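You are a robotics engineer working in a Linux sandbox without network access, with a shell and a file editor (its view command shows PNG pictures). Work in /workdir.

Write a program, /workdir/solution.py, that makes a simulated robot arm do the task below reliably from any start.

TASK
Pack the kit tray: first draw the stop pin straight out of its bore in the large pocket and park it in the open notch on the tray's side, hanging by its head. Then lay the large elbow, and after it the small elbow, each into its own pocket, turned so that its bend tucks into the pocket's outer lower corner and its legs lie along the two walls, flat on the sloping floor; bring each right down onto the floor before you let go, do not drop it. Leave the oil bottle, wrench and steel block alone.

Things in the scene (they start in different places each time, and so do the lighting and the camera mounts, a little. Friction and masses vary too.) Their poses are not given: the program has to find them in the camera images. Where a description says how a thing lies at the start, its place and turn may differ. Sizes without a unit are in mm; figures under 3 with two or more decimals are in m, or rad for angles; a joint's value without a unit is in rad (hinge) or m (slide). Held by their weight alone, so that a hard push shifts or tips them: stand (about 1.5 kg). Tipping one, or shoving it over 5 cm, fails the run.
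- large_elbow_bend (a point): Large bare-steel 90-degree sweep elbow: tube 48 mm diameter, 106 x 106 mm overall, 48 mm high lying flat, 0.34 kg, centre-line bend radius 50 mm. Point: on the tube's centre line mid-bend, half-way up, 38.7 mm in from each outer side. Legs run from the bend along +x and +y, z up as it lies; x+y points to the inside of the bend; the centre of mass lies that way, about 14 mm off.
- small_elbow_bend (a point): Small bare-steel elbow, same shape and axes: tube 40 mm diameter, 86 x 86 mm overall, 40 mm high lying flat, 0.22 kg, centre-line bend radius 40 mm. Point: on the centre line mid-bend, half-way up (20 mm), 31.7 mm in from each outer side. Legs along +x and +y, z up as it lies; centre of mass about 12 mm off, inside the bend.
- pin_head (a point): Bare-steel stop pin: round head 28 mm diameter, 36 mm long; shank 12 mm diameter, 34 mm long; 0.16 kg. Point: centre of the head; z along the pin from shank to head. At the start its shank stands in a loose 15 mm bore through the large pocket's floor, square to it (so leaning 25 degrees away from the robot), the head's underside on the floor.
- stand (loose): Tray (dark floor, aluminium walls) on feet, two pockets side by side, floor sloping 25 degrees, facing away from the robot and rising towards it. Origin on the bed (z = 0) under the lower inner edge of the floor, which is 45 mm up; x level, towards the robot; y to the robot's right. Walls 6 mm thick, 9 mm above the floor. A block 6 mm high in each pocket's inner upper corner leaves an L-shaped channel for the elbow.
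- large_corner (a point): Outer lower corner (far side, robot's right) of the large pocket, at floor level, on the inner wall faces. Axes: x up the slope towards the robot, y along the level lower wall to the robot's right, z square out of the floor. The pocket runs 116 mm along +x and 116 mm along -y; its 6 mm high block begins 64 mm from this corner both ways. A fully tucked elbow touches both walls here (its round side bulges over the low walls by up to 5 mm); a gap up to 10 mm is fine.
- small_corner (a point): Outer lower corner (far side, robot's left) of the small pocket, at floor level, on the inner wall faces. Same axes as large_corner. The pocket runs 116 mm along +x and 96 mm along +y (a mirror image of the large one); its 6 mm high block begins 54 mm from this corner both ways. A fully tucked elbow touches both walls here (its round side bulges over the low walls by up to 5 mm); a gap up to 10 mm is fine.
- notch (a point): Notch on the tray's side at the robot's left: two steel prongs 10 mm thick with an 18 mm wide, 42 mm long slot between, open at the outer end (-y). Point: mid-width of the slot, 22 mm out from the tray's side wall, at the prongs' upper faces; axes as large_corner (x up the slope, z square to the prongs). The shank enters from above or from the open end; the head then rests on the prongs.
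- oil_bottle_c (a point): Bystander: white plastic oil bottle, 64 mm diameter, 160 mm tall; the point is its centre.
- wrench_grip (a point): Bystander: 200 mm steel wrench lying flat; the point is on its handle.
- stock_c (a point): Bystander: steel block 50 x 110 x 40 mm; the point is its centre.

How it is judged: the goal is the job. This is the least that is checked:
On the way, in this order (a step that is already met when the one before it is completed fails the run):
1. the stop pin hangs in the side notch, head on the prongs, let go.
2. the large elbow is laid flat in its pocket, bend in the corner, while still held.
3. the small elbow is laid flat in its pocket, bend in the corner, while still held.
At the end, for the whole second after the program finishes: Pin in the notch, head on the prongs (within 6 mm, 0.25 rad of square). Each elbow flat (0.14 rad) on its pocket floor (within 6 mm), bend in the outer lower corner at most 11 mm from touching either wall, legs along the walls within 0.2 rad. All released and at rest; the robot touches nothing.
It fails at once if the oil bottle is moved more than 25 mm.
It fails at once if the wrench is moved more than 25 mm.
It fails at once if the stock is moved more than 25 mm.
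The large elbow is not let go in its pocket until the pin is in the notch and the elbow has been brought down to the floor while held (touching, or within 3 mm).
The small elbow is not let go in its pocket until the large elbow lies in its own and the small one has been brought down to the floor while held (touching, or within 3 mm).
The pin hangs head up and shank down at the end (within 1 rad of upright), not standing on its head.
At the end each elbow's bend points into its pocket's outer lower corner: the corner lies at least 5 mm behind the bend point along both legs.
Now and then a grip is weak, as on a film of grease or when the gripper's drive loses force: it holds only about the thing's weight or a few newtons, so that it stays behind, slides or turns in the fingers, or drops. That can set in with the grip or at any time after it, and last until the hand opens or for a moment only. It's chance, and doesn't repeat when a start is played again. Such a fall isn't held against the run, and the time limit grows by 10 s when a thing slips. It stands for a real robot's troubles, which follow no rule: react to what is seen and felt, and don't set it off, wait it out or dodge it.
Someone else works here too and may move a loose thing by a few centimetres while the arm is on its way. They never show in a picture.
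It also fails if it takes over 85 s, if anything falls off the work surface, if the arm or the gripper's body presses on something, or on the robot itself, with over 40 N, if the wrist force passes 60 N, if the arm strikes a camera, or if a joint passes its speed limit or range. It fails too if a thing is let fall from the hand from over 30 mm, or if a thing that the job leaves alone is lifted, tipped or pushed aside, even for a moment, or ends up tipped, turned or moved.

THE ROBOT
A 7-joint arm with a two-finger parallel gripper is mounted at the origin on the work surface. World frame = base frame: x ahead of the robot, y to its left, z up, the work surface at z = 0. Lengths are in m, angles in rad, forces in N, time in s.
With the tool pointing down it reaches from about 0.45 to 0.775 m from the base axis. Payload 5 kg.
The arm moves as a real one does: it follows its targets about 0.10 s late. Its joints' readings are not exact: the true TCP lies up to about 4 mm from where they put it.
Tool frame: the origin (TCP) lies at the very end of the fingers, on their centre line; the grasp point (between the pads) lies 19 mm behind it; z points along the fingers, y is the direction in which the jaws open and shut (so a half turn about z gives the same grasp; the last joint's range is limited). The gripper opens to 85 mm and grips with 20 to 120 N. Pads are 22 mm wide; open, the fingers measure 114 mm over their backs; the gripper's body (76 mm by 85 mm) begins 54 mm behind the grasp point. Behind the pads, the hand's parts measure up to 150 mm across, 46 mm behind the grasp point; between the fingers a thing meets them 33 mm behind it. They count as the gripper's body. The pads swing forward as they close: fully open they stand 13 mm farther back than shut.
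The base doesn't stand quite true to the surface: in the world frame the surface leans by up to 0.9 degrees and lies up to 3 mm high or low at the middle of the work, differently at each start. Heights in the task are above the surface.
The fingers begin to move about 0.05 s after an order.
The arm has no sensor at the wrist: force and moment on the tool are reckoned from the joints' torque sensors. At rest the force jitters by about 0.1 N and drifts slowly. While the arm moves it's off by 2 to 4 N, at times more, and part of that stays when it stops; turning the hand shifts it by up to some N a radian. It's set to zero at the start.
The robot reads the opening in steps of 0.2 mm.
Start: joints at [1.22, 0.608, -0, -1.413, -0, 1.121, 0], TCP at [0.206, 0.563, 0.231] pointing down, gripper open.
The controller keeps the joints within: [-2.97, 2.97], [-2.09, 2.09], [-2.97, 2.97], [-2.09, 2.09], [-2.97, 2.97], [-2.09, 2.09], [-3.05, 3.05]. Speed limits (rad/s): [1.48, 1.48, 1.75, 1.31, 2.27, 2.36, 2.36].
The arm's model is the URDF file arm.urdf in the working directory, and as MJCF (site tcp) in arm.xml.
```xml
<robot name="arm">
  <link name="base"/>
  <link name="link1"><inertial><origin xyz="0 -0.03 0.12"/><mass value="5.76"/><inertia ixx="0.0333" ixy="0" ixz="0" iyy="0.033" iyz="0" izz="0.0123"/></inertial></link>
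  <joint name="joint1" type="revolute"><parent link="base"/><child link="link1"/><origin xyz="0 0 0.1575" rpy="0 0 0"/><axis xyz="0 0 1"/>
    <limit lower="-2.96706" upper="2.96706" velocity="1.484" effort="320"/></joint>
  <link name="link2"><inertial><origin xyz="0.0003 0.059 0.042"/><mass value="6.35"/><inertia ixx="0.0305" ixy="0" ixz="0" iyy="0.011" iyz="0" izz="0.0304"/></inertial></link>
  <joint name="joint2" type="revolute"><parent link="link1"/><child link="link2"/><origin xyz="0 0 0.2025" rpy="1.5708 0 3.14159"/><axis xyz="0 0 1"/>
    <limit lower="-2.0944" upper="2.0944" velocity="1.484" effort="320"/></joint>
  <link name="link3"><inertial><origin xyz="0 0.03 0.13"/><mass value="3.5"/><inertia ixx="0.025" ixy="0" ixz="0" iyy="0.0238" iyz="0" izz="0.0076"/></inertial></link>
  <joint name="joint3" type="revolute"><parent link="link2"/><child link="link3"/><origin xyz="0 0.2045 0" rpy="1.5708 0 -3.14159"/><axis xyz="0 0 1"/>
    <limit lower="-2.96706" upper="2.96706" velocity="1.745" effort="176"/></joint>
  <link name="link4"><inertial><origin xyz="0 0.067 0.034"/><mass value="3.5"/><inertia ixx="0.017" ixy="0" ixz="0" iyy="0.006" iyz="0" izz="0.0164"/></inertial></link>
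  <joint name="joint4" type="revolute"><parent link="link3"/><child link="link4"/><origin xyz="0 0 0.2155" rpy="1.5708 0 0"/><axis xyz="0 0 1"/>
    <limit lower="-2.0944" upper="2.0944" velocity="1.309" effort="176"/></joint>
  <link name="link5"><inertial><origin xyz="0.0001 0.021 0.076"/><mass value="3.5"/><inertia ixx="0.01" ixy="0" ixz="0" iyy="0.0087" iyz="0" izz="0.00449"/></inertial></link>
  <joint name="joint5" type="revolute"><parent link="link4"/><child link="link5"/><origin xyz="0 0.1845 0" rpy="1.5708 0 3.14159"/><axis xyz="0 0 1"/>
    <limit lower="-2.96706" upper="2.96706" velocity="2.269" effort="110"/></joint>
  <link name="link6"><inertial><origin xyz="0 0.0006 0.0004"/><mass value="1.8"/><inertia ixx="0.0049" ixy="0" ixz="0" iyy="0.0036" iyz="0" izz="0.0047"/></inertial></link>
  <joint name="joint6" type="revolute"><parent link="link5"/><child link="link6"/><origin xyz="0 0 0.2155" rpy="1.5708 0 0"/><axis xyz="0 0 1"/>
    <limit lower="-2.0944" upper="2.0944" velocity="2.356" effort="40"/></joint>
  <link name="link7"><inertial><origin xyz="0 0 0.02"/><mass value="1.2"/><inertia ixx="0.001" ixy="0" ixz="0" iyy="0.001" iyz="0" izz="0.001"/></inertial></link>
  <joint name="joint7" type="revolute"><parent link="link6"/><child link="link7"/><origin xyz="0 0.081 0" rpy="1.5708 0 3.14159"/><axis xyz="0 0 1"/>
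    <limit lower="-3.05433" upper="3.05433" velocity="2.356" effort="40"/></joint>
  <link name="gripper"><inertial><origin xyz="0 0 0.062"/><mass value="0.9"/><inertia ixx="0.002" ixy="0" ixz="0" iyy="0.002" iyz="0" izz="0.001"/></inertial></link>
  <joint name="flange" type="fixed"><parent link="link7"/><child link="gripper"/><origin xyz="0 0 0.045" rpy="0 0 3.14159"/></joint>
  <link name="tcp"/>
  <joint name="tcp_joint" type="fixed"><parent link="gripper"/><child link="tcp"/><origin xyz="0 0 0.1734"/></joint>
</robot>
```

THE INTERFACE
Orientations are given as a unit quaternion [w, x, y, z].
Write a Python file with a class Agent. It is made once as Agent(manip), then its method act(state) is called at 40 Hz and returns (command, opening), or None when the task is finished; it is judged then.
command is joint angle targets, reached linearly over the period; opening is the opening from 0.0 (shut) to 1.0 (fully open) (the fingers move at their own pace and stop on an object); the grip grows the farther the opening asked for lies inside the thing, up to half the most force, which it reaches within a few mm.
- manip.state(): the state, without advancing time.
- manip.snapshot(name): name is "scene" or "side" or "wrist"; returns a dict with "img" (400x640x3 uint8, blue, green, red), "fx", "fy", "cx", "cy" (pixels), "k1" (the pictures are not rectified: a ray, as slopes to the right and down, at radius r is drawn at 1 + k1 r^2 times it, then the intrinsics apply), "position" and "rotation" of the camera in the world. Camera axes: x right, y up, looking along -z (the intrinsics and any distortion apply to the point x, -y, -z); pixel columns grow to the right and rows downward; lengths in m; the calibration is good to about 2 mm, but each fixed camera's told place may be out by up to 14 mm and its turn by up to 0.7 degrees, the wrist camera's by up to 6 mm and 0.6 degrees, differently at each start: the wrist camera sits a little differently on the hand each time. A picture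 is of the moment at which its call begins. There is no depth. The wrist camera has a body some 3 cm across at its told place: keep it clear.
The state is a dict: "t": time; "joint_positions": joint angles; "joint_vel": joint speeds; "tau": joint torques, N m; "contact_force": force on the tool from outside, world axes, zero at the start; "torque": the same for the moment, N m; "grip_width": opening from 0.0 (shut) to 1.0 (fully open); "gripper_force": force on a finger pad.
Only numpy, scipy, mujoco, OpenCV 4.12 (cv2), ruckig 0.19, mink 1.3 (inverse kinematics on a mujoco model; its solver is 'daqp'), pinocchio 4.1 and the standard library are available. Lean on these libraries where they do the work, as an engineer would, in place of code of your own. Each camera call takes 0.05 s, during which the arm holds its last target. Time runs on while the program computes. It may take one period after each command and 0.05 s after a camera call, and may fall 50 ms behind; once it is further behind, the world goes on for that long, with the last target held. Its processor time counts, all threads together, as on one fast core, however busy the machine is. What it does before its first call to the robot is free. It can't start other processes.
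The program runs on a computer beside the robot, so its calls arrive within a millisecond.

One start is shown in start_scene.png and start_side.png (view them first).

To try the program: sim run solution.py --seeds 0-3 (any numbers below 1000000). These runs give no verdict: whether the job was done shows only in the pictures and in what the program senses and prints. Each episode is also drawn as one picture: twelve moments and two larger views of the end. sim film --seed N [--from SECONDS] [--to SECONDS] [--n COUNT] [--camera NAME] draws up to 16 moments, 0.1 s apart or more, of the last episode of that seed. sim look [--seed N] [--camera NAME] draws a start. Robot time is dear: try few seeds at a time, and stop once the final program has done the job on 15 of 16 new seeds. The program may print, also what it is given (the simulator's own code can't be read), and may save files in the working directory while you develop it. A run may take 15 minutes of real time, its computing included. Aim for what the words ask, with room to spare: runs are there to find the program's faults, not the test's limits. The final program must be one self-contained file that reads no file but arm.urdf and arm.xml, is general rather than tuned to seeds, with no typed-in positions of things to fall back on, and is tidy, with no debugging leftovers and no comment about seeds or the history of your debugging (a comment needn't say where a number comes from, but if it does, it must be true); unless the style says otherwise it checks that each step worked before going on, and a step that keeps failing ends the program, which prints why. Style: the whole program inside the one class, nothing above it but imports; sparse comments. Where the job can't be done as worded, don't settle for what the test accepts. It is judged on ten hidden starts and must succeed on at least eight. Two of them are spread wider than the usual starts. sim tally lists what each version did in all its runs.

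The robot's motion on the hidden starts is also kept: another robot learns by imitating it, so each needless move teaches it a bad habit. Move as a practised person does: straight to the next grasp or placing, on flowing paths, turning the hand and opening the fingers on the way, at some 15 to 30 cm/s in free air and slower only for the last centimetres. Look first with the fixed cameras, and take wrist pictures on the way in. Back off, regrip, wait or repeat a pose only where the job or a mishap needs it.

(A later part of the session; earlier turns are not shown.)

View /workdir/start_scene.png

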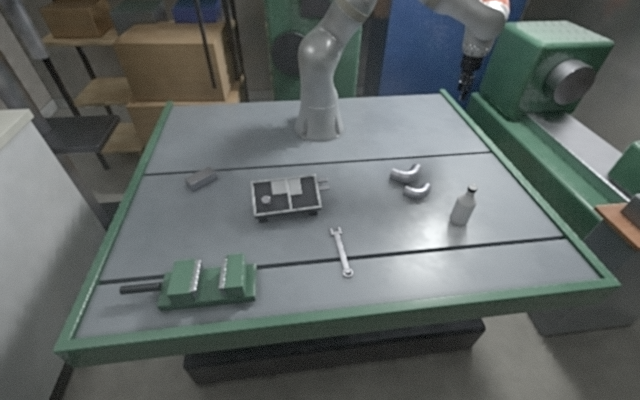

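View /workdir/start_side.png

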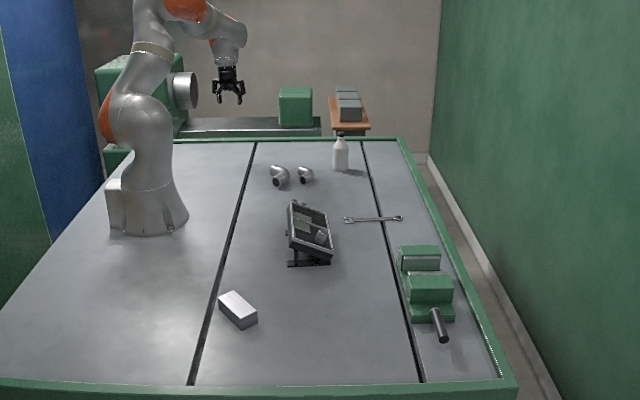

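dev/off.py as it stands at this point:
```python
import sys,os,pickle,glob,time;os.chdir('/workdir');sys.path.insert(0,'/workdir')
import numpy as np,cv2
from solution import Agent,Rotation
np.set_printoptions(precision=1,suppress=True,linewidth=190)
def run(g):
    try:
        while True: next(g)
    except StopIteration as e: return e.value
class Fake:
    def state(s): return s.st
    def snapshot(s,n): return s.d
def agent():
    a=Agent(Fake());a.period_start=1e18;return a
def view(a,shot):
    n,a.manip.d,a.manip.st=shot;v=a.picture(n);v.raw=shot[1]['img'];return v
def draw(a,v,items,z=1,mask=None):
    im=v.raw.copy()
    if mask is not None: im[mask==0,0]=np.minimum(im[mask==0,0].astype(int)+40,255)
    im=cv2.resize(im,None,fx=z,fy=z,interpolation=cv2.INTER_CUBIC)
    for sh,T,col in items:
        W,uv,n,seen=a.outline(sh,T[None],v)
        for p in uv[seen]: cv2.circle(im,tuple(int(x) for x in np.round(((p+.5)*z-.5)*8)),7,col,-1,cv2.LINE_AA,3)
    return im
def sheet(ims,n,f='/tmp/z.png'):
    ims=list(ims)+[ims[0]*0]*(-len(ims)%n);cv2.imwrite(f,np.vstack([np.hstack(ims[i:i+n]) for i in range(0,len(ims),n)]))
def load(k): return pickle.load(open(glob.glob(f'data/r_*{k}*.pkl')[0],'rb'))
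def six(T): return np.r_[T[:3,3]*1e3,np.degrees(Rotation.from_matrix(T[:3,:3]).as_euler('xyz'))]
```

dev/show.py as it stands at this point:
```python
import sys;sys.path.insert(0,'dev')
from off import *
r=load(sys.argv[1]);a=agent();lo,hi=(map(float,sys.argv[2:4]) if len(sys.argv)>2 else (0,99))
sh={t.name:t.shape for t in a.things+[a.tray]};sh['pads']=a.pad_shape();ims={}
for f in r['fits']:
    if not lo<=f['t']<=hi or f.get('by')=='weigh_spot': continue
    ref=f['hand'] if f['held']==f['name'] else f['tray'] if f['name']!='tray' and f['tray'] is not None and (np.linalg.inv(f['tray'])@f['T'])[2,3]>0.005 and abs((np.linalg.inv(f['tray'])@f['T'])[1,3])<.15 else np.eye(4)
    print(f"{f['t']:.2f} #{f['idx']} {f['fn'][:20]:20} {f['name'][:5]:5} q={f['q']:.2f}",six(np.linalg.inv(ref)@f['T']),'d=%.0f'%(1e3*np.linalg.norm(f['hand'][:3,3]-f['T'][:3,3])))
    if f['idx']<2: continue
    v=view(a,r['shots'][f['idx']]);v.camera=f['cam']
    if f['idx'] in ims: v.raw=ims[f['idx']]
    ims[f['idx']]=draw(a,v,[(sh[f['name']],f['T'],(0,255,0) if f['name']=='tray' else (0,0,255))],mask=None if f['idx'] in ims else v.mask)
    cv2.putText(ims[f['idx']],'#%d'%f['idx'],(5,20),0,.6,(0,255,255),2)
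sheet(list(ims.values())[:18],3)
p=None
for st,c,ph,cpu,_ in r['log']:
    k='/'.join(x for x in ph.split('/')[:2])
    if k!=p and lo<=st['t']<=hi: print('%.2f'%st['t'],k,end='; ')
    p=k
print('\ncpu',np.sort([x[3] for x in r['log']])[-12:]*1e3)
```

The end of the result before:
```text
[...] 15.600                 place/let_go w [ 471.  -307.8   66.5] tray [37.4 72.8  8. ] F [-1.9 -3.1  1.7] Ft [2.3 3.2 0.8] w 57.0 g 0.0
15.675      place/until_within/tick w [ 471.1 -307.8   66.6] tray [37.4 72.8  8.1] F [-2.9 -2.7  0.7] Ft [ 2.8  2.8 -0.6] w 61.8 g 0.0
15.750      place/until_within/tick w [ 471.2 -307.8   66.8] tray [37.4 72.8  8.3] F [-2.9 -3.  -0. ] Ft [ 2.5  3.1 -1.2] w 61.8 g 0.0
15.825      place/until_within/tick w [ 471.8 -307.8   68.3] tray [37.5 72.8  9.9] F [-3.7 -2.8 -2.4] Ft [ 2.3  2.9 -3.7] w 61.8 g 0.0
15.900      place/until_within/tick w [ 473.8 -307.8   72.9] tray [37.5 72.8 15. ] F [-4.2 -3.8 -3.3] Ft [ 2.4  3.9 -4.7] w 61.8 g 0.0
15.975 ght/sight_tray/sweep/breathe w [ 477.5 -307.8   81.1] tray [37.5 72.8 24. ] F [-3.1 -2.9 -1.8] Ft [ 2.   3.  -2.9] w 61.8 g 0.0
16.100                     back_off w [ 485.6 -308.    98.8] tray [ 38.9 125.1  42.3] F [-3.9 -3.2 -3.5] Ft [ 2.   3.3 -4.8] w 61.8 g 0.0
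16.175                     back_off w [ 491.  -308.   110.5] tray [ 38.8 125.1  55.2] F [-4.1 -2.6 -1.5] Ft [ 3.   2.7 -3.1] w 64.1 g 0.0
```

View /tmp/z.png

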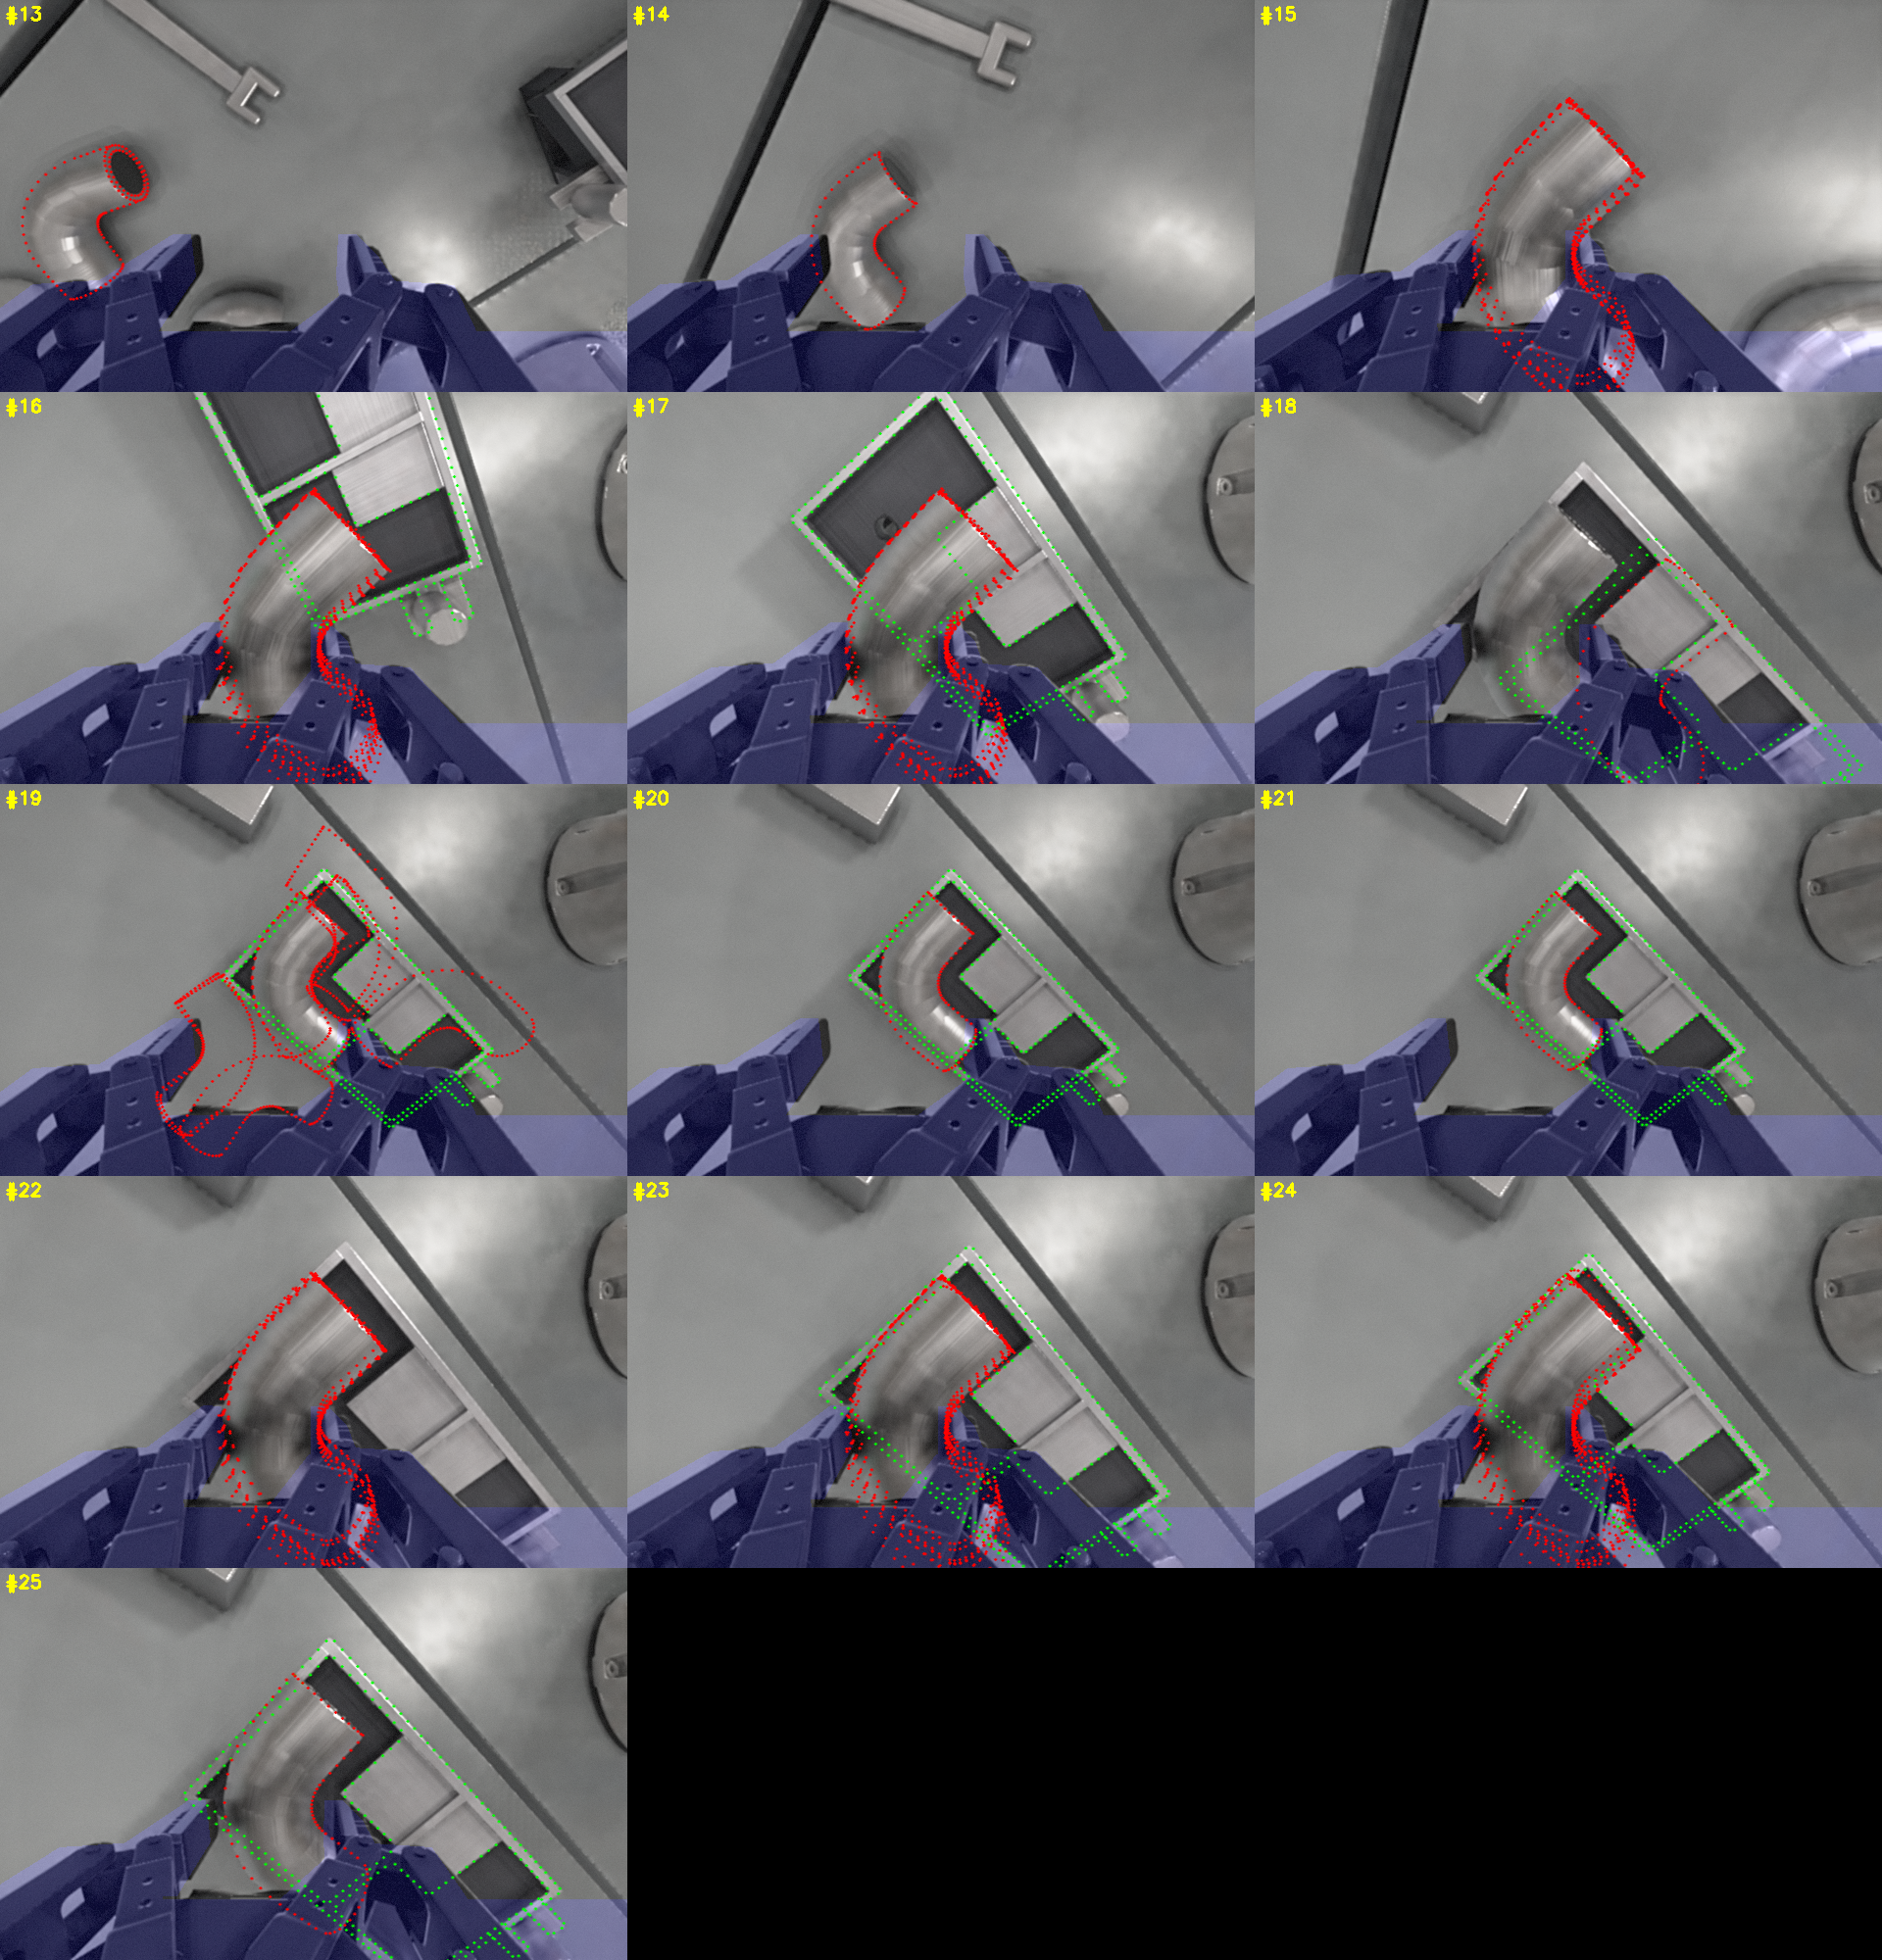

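```bash
cd /workdir/dev && export OPENBLAS_NUM_THREADS=1; cat > alias.py <<'E'
from off import *
from multiprocessing import Pool
def one(f):
    d=pickle.load(open(f,'rb'));a=agent();a.mount_fix=d['fix'];out=[]
    F=[x for x in d['fits'] if x.get('by')=='sight_tray']
    med=np.median([x['T'][:3,3] for x in F],0);ph={round(l[0]['t'],3):l[2] for l in d['log']};ts=np.array(list(ph))
    for n,x in enumerate(F):
        v=view(a,d['shots'][x['idx']]);v.mask=np.unpackbits(x['mask']).reshape(400,640)
        old=x['T'] if np.linalg.norm(x['T'][:3,3]-med)<.01 else x['T0']
        fits=run(a.sweep(a.tray_sketch,v,[a.turned(old,(0,0,y)) for y in np.linspace(-.24,.24,13)],np.eye(3)[:2],.06,.003))
        sg=(0.01,0.01,0.001,0.003,0.003,0.05);q0=a.refine(a.tray.shape,old,v,sg)[1]
        C=[a.refine(a.tray.shape,p,v,sg) for _,p in fits[:2]];al=max([q for T,q in C if np.linalg.norm(T[:3,3]-old[:3,3])>.008]+[0])
        wrong=max(a.refine(a.tray.shape,a.pose((.025*np.cos(t),.025*np.sin(t),0))@old,v,sg)[1] for t in np.arange(8)*np.pi/4)
        p=ph[ts[ts<x['t']+.001][-1]]
        out.append(('first' if n==0 else 'release' if p.startswith('place/sight') or p.startswith('place/glance') else 'held' if x['held'] else 'other',q0,al,wrong,np.linalg.norm(x['T'][:3,3]-med),f[7:15],x['idx']))
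    return out
R=sum(Pool(4).map(one,glob.glob('data/r_*.pkl')),[])
for k in('first','other','held','release'):
    r=np.array([x[1:5] for x in R if x[0]==k]);print(k,len(r),'q',np.percentile(r[:,0],[0,5,50])*100,'alias/true',np.sort(r[:,1]/r[:,0])[-6:]*100,'true/stale',np.percentile(r[:,0]/r[:,2],[0,5,50])*100,'off',np.sort(r[:,3])[-4:]*1e3)
E
python alias.py
```

```text
first 37 q [ 9.5 52.4 76.3] alias/true [  0.    0.    0.    0.    0.  891.3] true/stale [ 11.2 136.6 176.2] off [ 3.7  3.7  5.  47.4]
other 102 q [ 0.   1.4 74.4] alias/true [inf inf inf inf nan nan] true/stale [nan nan nan] off [62.2 62.3 63.2 65.1]
held 270 q [ 0.   7.2 70.5] alias/true [inf inf inf nan nan nan] true/stale [nan nan nan] off [70.  73.4 77.7 87. ]
release 109 q [28.7 53.  66.5] alias/true [100.6 103.5 108.1 117.9 118.3 131.2] true/stale [101.8 116.9 171.2] off [ 4.1  5.9 15.1 53. ]
/workdir/dev/alias.py:19: RuntimeWarning: divide by zero encountered in divide
  r=np.array([x[1:5] for x in R if x[0]==k]);print(k,len(r),'q',np.percentile(r[:,0],[0,5,50])*100,'alias/true',np.sort(r[:,1]/r[:,0])[-6:]*100,'true/stale',np.percentile(r[:,0]/r[:,2],[0,5,50])*100,'off',np.sort(r[:,3])[-4:]*1e3)
/workdir/dev/alias.py:19: RuntimeWarning: invalid value encountered in divide
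  r=np.array([x[1:5] for x in R if x[0]==k]);print(k,len(r),'q',np.percentile(r[:,0],[0,5,50])*100,'alias/true',np.sort(r[:,1]/r[:,0])[-6:]*100,'true/stale',np.percentile(r[:,0]/r[:,2],[0,5,50])*100,'off',np.sort(r[:,3])[-4:]*1e3)
```

```bash
cd /workdir/dev && export OPENBLAS_NUM_THREADS=1; cat >> alias.py <<'E'
print('---')
for x in sorted(R,key=lambda x:x[0]):
    if x[0]!='release' and x[2]>.42 and x[2]>.8*x[1]: print(x[0],np.array(x[1:5])*(100,100,100,1000),x[5:])
for k in('first','other','held'):
    r=np.array([x[1:5] for x in R if x[0]==k and x[1]>.52]);print(k,np.percentile(r[:,0]/r[:,2],[0,2,5,20,50])*100)
E
python alias.py 2>/dev/null| sed -n '/---/,$p'
```

```text
---
first [ 9.5 84.5 84.5 47.4] ('13768997', 6)
held [46.1 57.  41.  24.8] ('13510136', 24)
held [64.7 52.2 30.3  1.2] ('13510136', 26)
held [42.1 52.5 22.5 35.8] ('13510136', 36)
held [16.  48.1 51.7 10.3] ('13700357', 10)
held [71.7 69.2 67.8  1.7] ('13618730', 16)
held [65.4 54.4 62.6  1.7] ('13618730', 23)
held [36.  50.2 28.5 51.8] ('13585916', 16)
held [58.1 57.7 56.2  2.9] ('13624414', 19)
held [60.8 57.7 57.4  2.4] ('13455884', 15)
held [67.5 64.7 37.   1.9] ('13455884', 22)
held [63.6 58.7 67.1  2.4] ('13448658', 42)
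held [58.4 59.7 35.9  2.2] ('13589302', 26)
other [61.4 57.7 55.5  3.8] ('13448658', 22)
first [138.9 140.  141.9 160.6 178.1]
other [110.7 135.1 145.6 164.4 175.1]
held [ 94.7 107.4 113.7 135.7 166.6]
```

```bash
cd /workdir/dev && export OPENBLAS_NUM_THREADS=1; cat > alias.py <<'E'
from off import *
from multiprocessing import Pool
def one(f):
    d=pickle.load(open(f,'rb'));a=agent();a.mount_fix=d['fix'];out=[]
    F=[x for x in d['fits'] if x.get('by')=='sight_tray']
    med=np.median([x['T'][:3,3] for x in F],0)
    for n,x in enumerate(F):
        v=view(a,d['shots'][x['idx']]);v.mask=np.unpackbits(x['mask']).reshape(400,640)
        old=x['T'] if np.linalg.norm(x['T'][:3,3]-med)<.008 else x['T0']
        if np.linalg.norm(old[:3,3]-med)>.008: continue
        fits=run(a.sweep(a.tray_sketch,v,[a.turned(old,(0,0,y)) for y in np.linspace(-.24,.24,13)],np.eye(3)[:2],.06,.003))
        sg=(0.01,0.01,0.001,0.003,0.003,0.05)
        def R(p):
            T,q=a.refine(a.tray.shape,p,v,sg);return T,q,q*(12+len(a.edge_rows(a.tray.shape,T,v,2)))
        _,q0,n0=R(old)
        C=[c[1:] for c in map(R,[p for _,p in fits[:2]]) if np.linalg.norm(c[0][:3,3]-old[:3,3])>.008]+[(0,0)]
        W=np.array([c[1:] for c in (R(a.pose((.025*np.cos(t),.025*np.sin(t),0))@old) for t in np.arange(8)*np.pi/4) if np.linalg.norm(c[0][:3,3]-old[:3,3])>.008])
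        out.append((q0,n0,*max(C),*W.max(0),f[7:15],x['idx']))
    return out
R=sum(Pool(4).map(one,glob.glob('data/r_*.pkl')),[])
for x in R:
    if x[2]>.45 and x[2]>.9*x[0]: print(np.array(x[:4])*(100,1,100,1),x[6:])
r=np.array([x[:6] for x in R if x[0]>.52]);print(np.percentile(r[:,0]/r[:,4],[0,2,5,20,50])*100,np.percentile(r[:,1]/r[:,5],[0,2,5,20,50])*100,np.percentile(r[:,1],[0,2,5,20,50]))
E
python alias.py
```

```text
[46.1 18.9 57.  25.1] ('13510136', 24)
[42.1 16.  52.5 16.3] ('13510136', 36)
[71.7 40.9 69.2 33.2] ('13618730', 16)
[36.  38.9 50.2 22.1] ('13585916', 16)
[54.5 48.5 54.8 40. ] ('13585916', 18)
[58.1 26.2 57.7 21.4] ('13624414', 19)
[58.4 53.2 69.1 38.7] ('13421001', 18)
[60.8 34.6 57.7 30. ] ('13455884', 15)
[67.5 37.8 64.7 34.9] ('13455884', 22)
[61.4 45.4 57.7 43.3] ('13448658', 22)
[63.6 33.7 58.7 32.3] ('13448658', 42)
[58.9 74.9 61.  42.1] ('13448658', 43)
[58.4 31.5 59.7 31.6] ('13589302', 26)
[ 94.7 109.9 118.8 140.5 172.2] [ 89.2 116.1 124.7 138.4 172.7] [ 20.3  31.8  53.6  70.  119.9]
```

```bash
cd /workdir/dev && export OPENBLAS_NUM_THREADS=1; python - <<'E'
from off import *
for k in('13768997','13700357'):
    d=load(k)
    for x in d['fits']:
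        if x.get('by')=='sight_tray' and x['idx']<16: print(k,x['idx'],round(x['t'],2),x['fn'],six(x['T0']),six(x['T']),x['held'])
E
python show.py 13700357 3.5 8.8 >/dev/null
```

View /tmp/z.png

```text
13768997 6 3.5 best 9 84 84 [523.8 -66.5  45.   -0.  -25.  179. ] [508.7 -84.9  47.9   0.5 -25.  174.9] False
13768997 7 3.83 best 81 81 81 [508.7 -84.9  47.9   0.5 -25.  174.9] [509.8 -84.8  47.1   0.7 -25.  175. ] False
13768997 9 5.98 best 80 80 80 [509.8 -84.8  47.1   0.7 -25.  175. ] [509.7 -84.8  47.2   0.8 -25.1 175. ] pin
13768997 10 7.04 best 83 83 83 [509.7 -84.8  47.2   0.8 -25.1 175. ] [507.9 -85.3  48.3   0.8 -25.1 174.9] False
13700357 7 3.92 best 16 48 47 [ 585.8 -176.8   45.    -0.   -25.   176.8] [ 605.2 -183.3   44.7   -0.   -25.   173.9] False
13700357 8 4.33 best 27 38 42 [ 585.8 -176.8   45.    -0.   -25.   176.8] [ 609.3 -186.1   46.3    0.   -25.   173.6] False
13700357 10 6.35 best 16 48 47 [ 585.8 -176.8   45.    -0.   -25.   176.8] [ 607.7 -176.6   45.5    0.2  -24.9  173.9] pin
13700357 11 6.75 best 17 44 41 [ 585.8 -176.8   45.    -0.   -25.   176.8] [ 604.8 -180.6   45.5   -0.1  -25.1  173.7] pin
13700357 12 6.95 best 17 53 53 [ 585.8 -176.8   45.    -0.   -25.   176.8] [ 604.5 -178.8   45.7    0.   -25.   173.8] pin
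13700357 13 7.5 best 68 68 68 [ 604.5 -178.8   45.7    0.   -25.   173.8] [ 605.6 -182.2   46.8   -0.   -25.1  173.8] pin
13700357 14 10.47 best 41 63 63 [ 605.6 -182.2   46.8   -0.   -25.1  173.8] [ 605.  -188.1   47.6    0.2  -25.1  174.1] False
```

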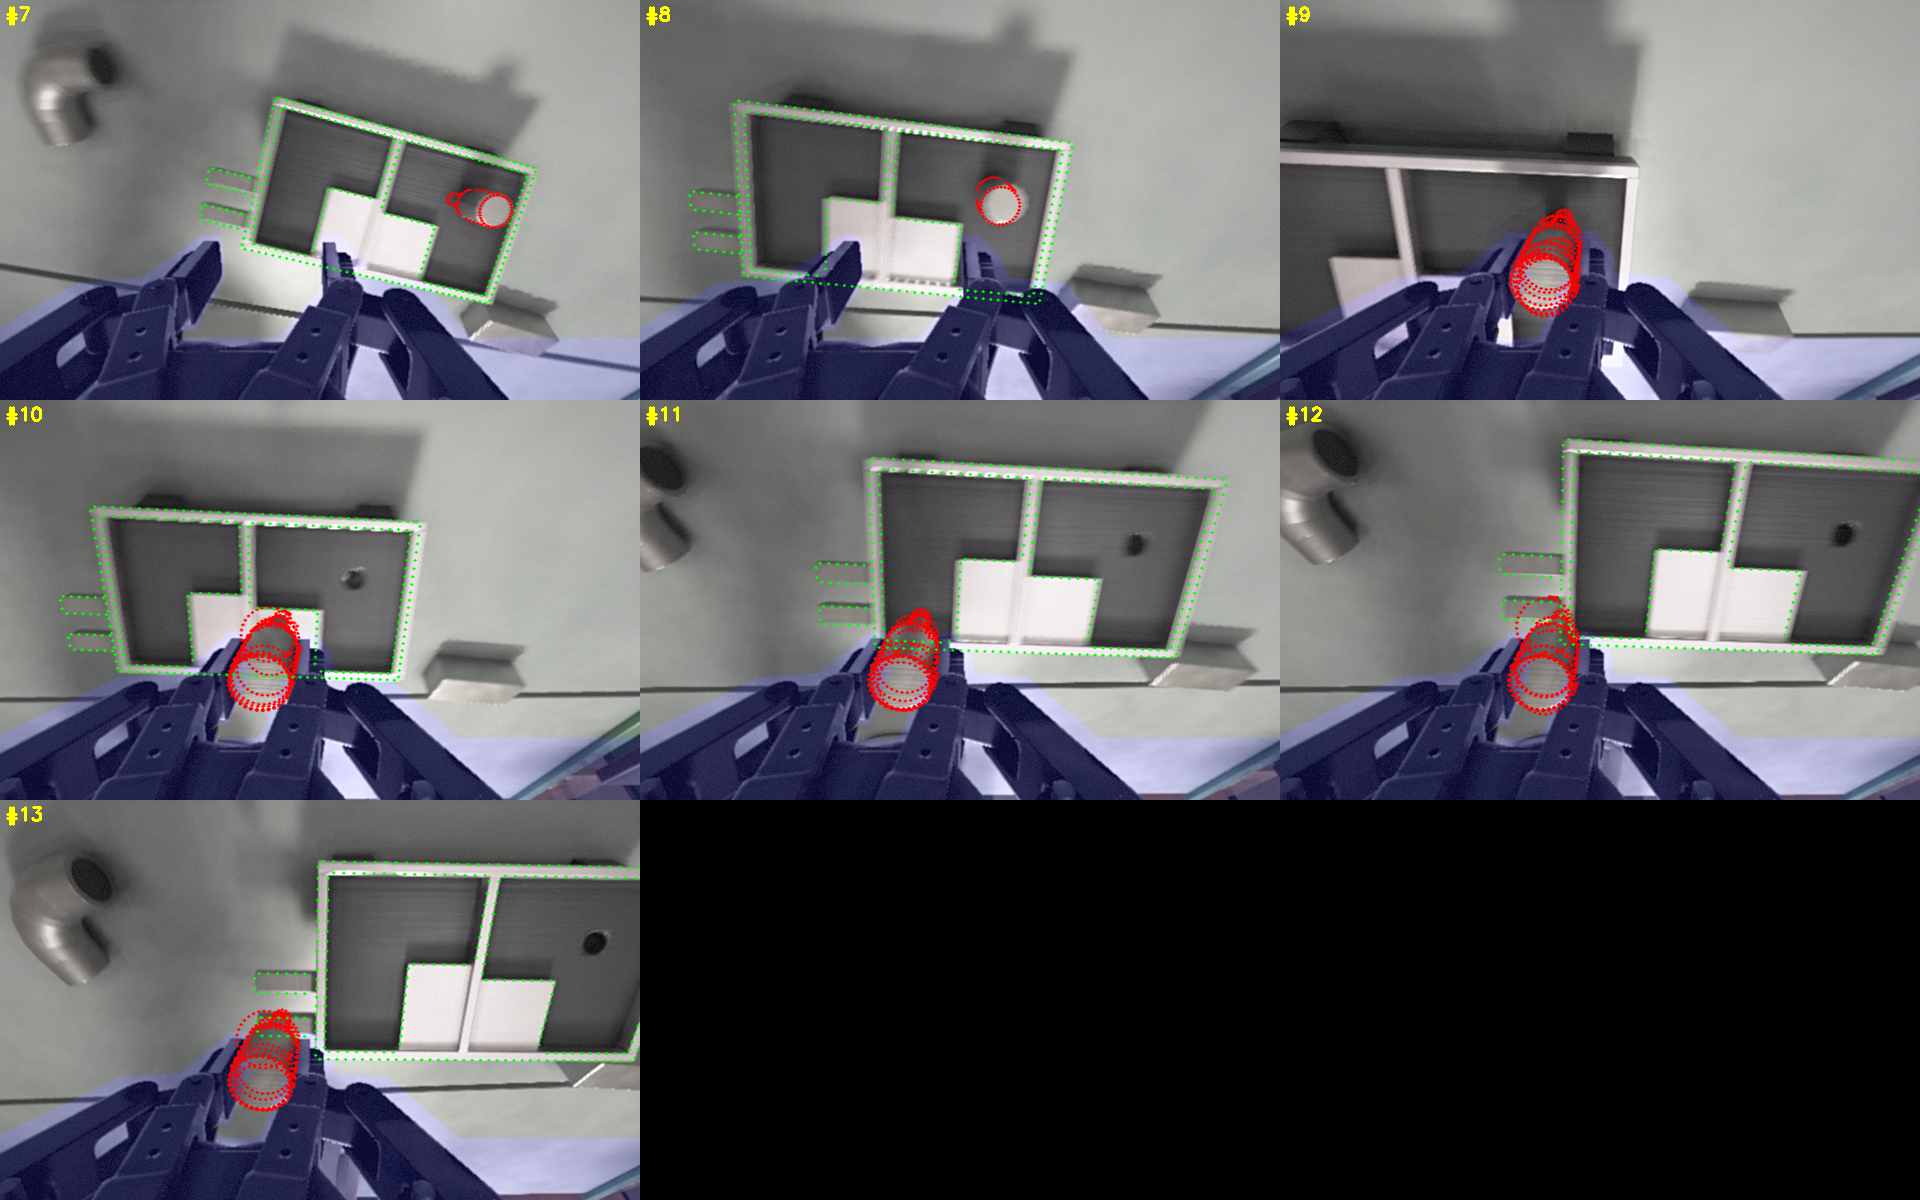

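```bash
cd /workdir/dev && export OPENBLAS_NUM_THREADS=1; cat > loose.py <<'E'
from off import *
for k in sys.argv[1:]:
    d=load(k);a=agent();a.mount_fix=d['fix'];print(k,six(d['fix']))
    for x in d['fits']:
        if x.get('by')!='sight_tray': continue
        sh=d['shots'][x['idx']];v=view(a,sh);v.mask=np.unpackbits(x['mask']).reshape(400,640)
        st=dict(sh[2]);st['joint_positions']=np.array(st['joint_positions'])+.01*np.array(st['joint_vel']);a.state=st;vel=(a.hand()-v.hand)[:3,3]/.01
        T=x['T']
        for _ in range(3): T,q=a.refine(a.tray.shape,T,v,(.01,.01,.005,.01,.01,.05))
        print(x['idx'],'%.2f'%x['q'],six(x['T']),'%.2f'%q,six(T),'v',vel*100)
E
python loose.py 13700357 13421001
```

```text
13700357 [-1.   0.4  2.6  0.  -0.  -0. ]
7 0.48 [ 605.2 -183.3   44.7   -0.   -25.   173.9] 0.52 [ 605.9 -181.9   46.     0.3  -24.7  173.9] v [  0.9 -26.3  -8.4]
8 0.42 [ 609.3 -186.1   46.3    0.   -25.   173.6] 0.44 [ 608.5 -186.1   44.9    0.5  -26.1  173.5] v [  3.2 -26.2 -10.9]
10 0.48 [ 607.7 -176.6   45.5    0.2  -24.9  173.9] 0.51 [ 608.1 -176.3   46.3    0.4  -24.5  174.1] v [-6.5 24.9  3.4]
11 0.44 [ 604.8 -180.6   45.5   -0.1  -25.1  173.7] 0.46 [ 604.2 -181.1   44.3   -0.4  -26.3  173.7] v [-7.2 24.9 -3.4]
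12 0.53 [ 604.5 -178.8   45.7    0.   -25.   173.8] 0.53 [ 604.6 -178.8   45.8    0.   -25.   173.8] v [-4.5 17.1 -3.8]
13 0.68 [ 605.6 -182.2   46.8   -0.   -25.1  173.8] 0.68 [ 605.6 -182.1   46.6   -0.1  -25.3  173.7] v [ 8.1 -0.1  0.3]
14 0.63 [ 605.  -188.1   47.6    0.2  -25.1  174.1] 0.66 [ 605.1 -188.2   48.     0.8  -24.7  174. ] v [ 3.2 -0.3  7.1]
18 0.60 [ 605.7 -189.1   47.7    0.2  -25.   174.1] 0.66 [ 607.  -190.4   57.8   -0.   -24.8  174.1] v [  1.3 -25.7  -3.5]
19 0.56 [ 607.9 -188.6   46.4    0.3  -25.   174. ] 0.58 [ 608.3 -188.6   47.7    1.1  -24.5  173.9] v [  1.4 -25.6  -6.7]
20 0.62 [ 608.9 -187.7   46.4    0.3  -25.   174.2] 0.62 [ 608.7 -187.6   46.     0.2  -25.2  174.2] v [ 1.  -4.5 13.6]
24 0.51 [ 602.4 -188.3   46.5    0.3  -25.   173.9] 0.59 [ 602.4 -187.4   47.6   -0.6  -24.8  173.8] v [  1.1 -24.6   8.2]
25 0.60 [ 605.7 -186.7   46.1    0.3  -25.   174.1] 0.60 [ 605.3 -186.8   45.4    0.3  -25.4  174. ] v [  1.2 -24.4  -6.6]
26 0.66 [ 606.9 -186.6   47.5    0.4  -25.2  174. ] 0.73 [ 605.9 -186.5   45.6    0.3  -26.3  174. ] v [ 4.8 -0.4 10.4]
13421001 [-3.5 -4.7  0.1  0.   0.  -0. ]
7 0.78 [ 501.5 -238.4   43.8    0.2  -24.9  178.1] 0.82 [ 501.6 -238.3   43.8    0.7  -24.1  178.2] v [ -5.7 -26.7  -7.9]
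8 0.77 [ 502.3 -238.5   42.4    0.5  -24.7  178.1] 0.80 [ 502.7 -238.4   42.9    0.6  -24.   178.1] v [ -5.6 -25.5  -9.7]
10 0.85 [ 502.4 -238.6   42.4    0.6  -24.5  178.2] 0.87 [ 502.8 -238.6   43.     0.6  -23.9  178.2] v [-5.  24.   7.6]
11 0.84 [ 501.3 -238.8   44.2    0.7  -24.4  178.2] 0.84 [ 501.4 -238.8   44.4    0.7  -24.2  178.2] v [-5.2 24.3 -6.3]
12 0.82 [ 500.9 -238.2   45.3    0.7  -24.4  178.3] 0.83 [ 501.1 -238.2   45.6    0.9  -24.1  178.3] v [ 3.  -0.   7.2]
16 0.78 [ 502.4 -235.5   44.5    0.7  -24.4  178.1] 0.78 [ 502.3 -235.5   43.8    0.4  -24.6  178.2] v [ -9.1 -25.1   0.6]
17 0.73 [ 503.9 -236.1   43.1    0.6  -24.4  178.1] 0.74 [ 503.9 -236.2   42.9    0.3  -24.5  178.2] v [ -8.4 -23.2  -1.1]
18 0.69 [ 507.1 -183.9   43.1    0.6  -24.4  178.1] 0.69 [ 507.6 -184.7   44.     0.6  -24.4  178.1] v [ 5.9 -0.1 13.1]
19 0.55 [ 504.9 -236.5   43.     0.5  -24.4  178.1] 0.55 [ 504.9 -236.5   42.9    0.3  -24.4  178.1] v [1.2 0.  2.9]
20 0.71 [ 504.9 -236.6   43.     0.5  -24.4  178.1] 0.71 [ 504.9 -236.6   43.1    0.4  -24.3  178.1] v [-0. -0.  0.]
21 0.71 [ 504.8 -236.6   43.     0.5  -24.4  178.1] 0.71 [ 504.9 -236.6   43.1    0.4  -24.3  178.1] v [-0.5  0.   1.8]
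23 0.72 [ 504.9 -236.7   42.8    0.4  -24.4  178.1] 0.73 [ 504.8 -236.7   42.4    0.3  -24.7  178.1] v [ 5.6  0.  13.1]
24 0.72 [ 504.7 -236.8   42.8    0.4  -24.4  178. ] 0.73 [ 504.6 -236.8   42.6    0.7  -24.8  178. ] v [ 3.3 -0.1 16.5]
25 0.62 [ 504.8 -236.8   42.5    0.4  -24.5  178.1] 0.64 [ 504.6 -236.8   42.1   -0.2  -24.4  178. ] v [ 5.9 -0.1 13.1]
29 0.72 [ 498.  -236.5   43.4    0.3  -24.5  178.2] 0.76 [ 499.1 -236.    44.8    0.2  -24.5  178.2] v [ -0.7 -25.4   0.3]
30 0.77 [ 500.6 -236.6   44.6    0.3  -24.6  178.3] 0.78 [ 500.2 -236.7   43.7    0.2  -25.3  178.3] v [ -4.  -24.7  -5.1]
31 0.65 [ 501.4 -236.7   44.1    0.3  -24.7  178.2] 0.70 [ 500.5 -236.8   42.5    0.2  -25.6  178.2] v [ 4.6 -0.1 10.5]
```

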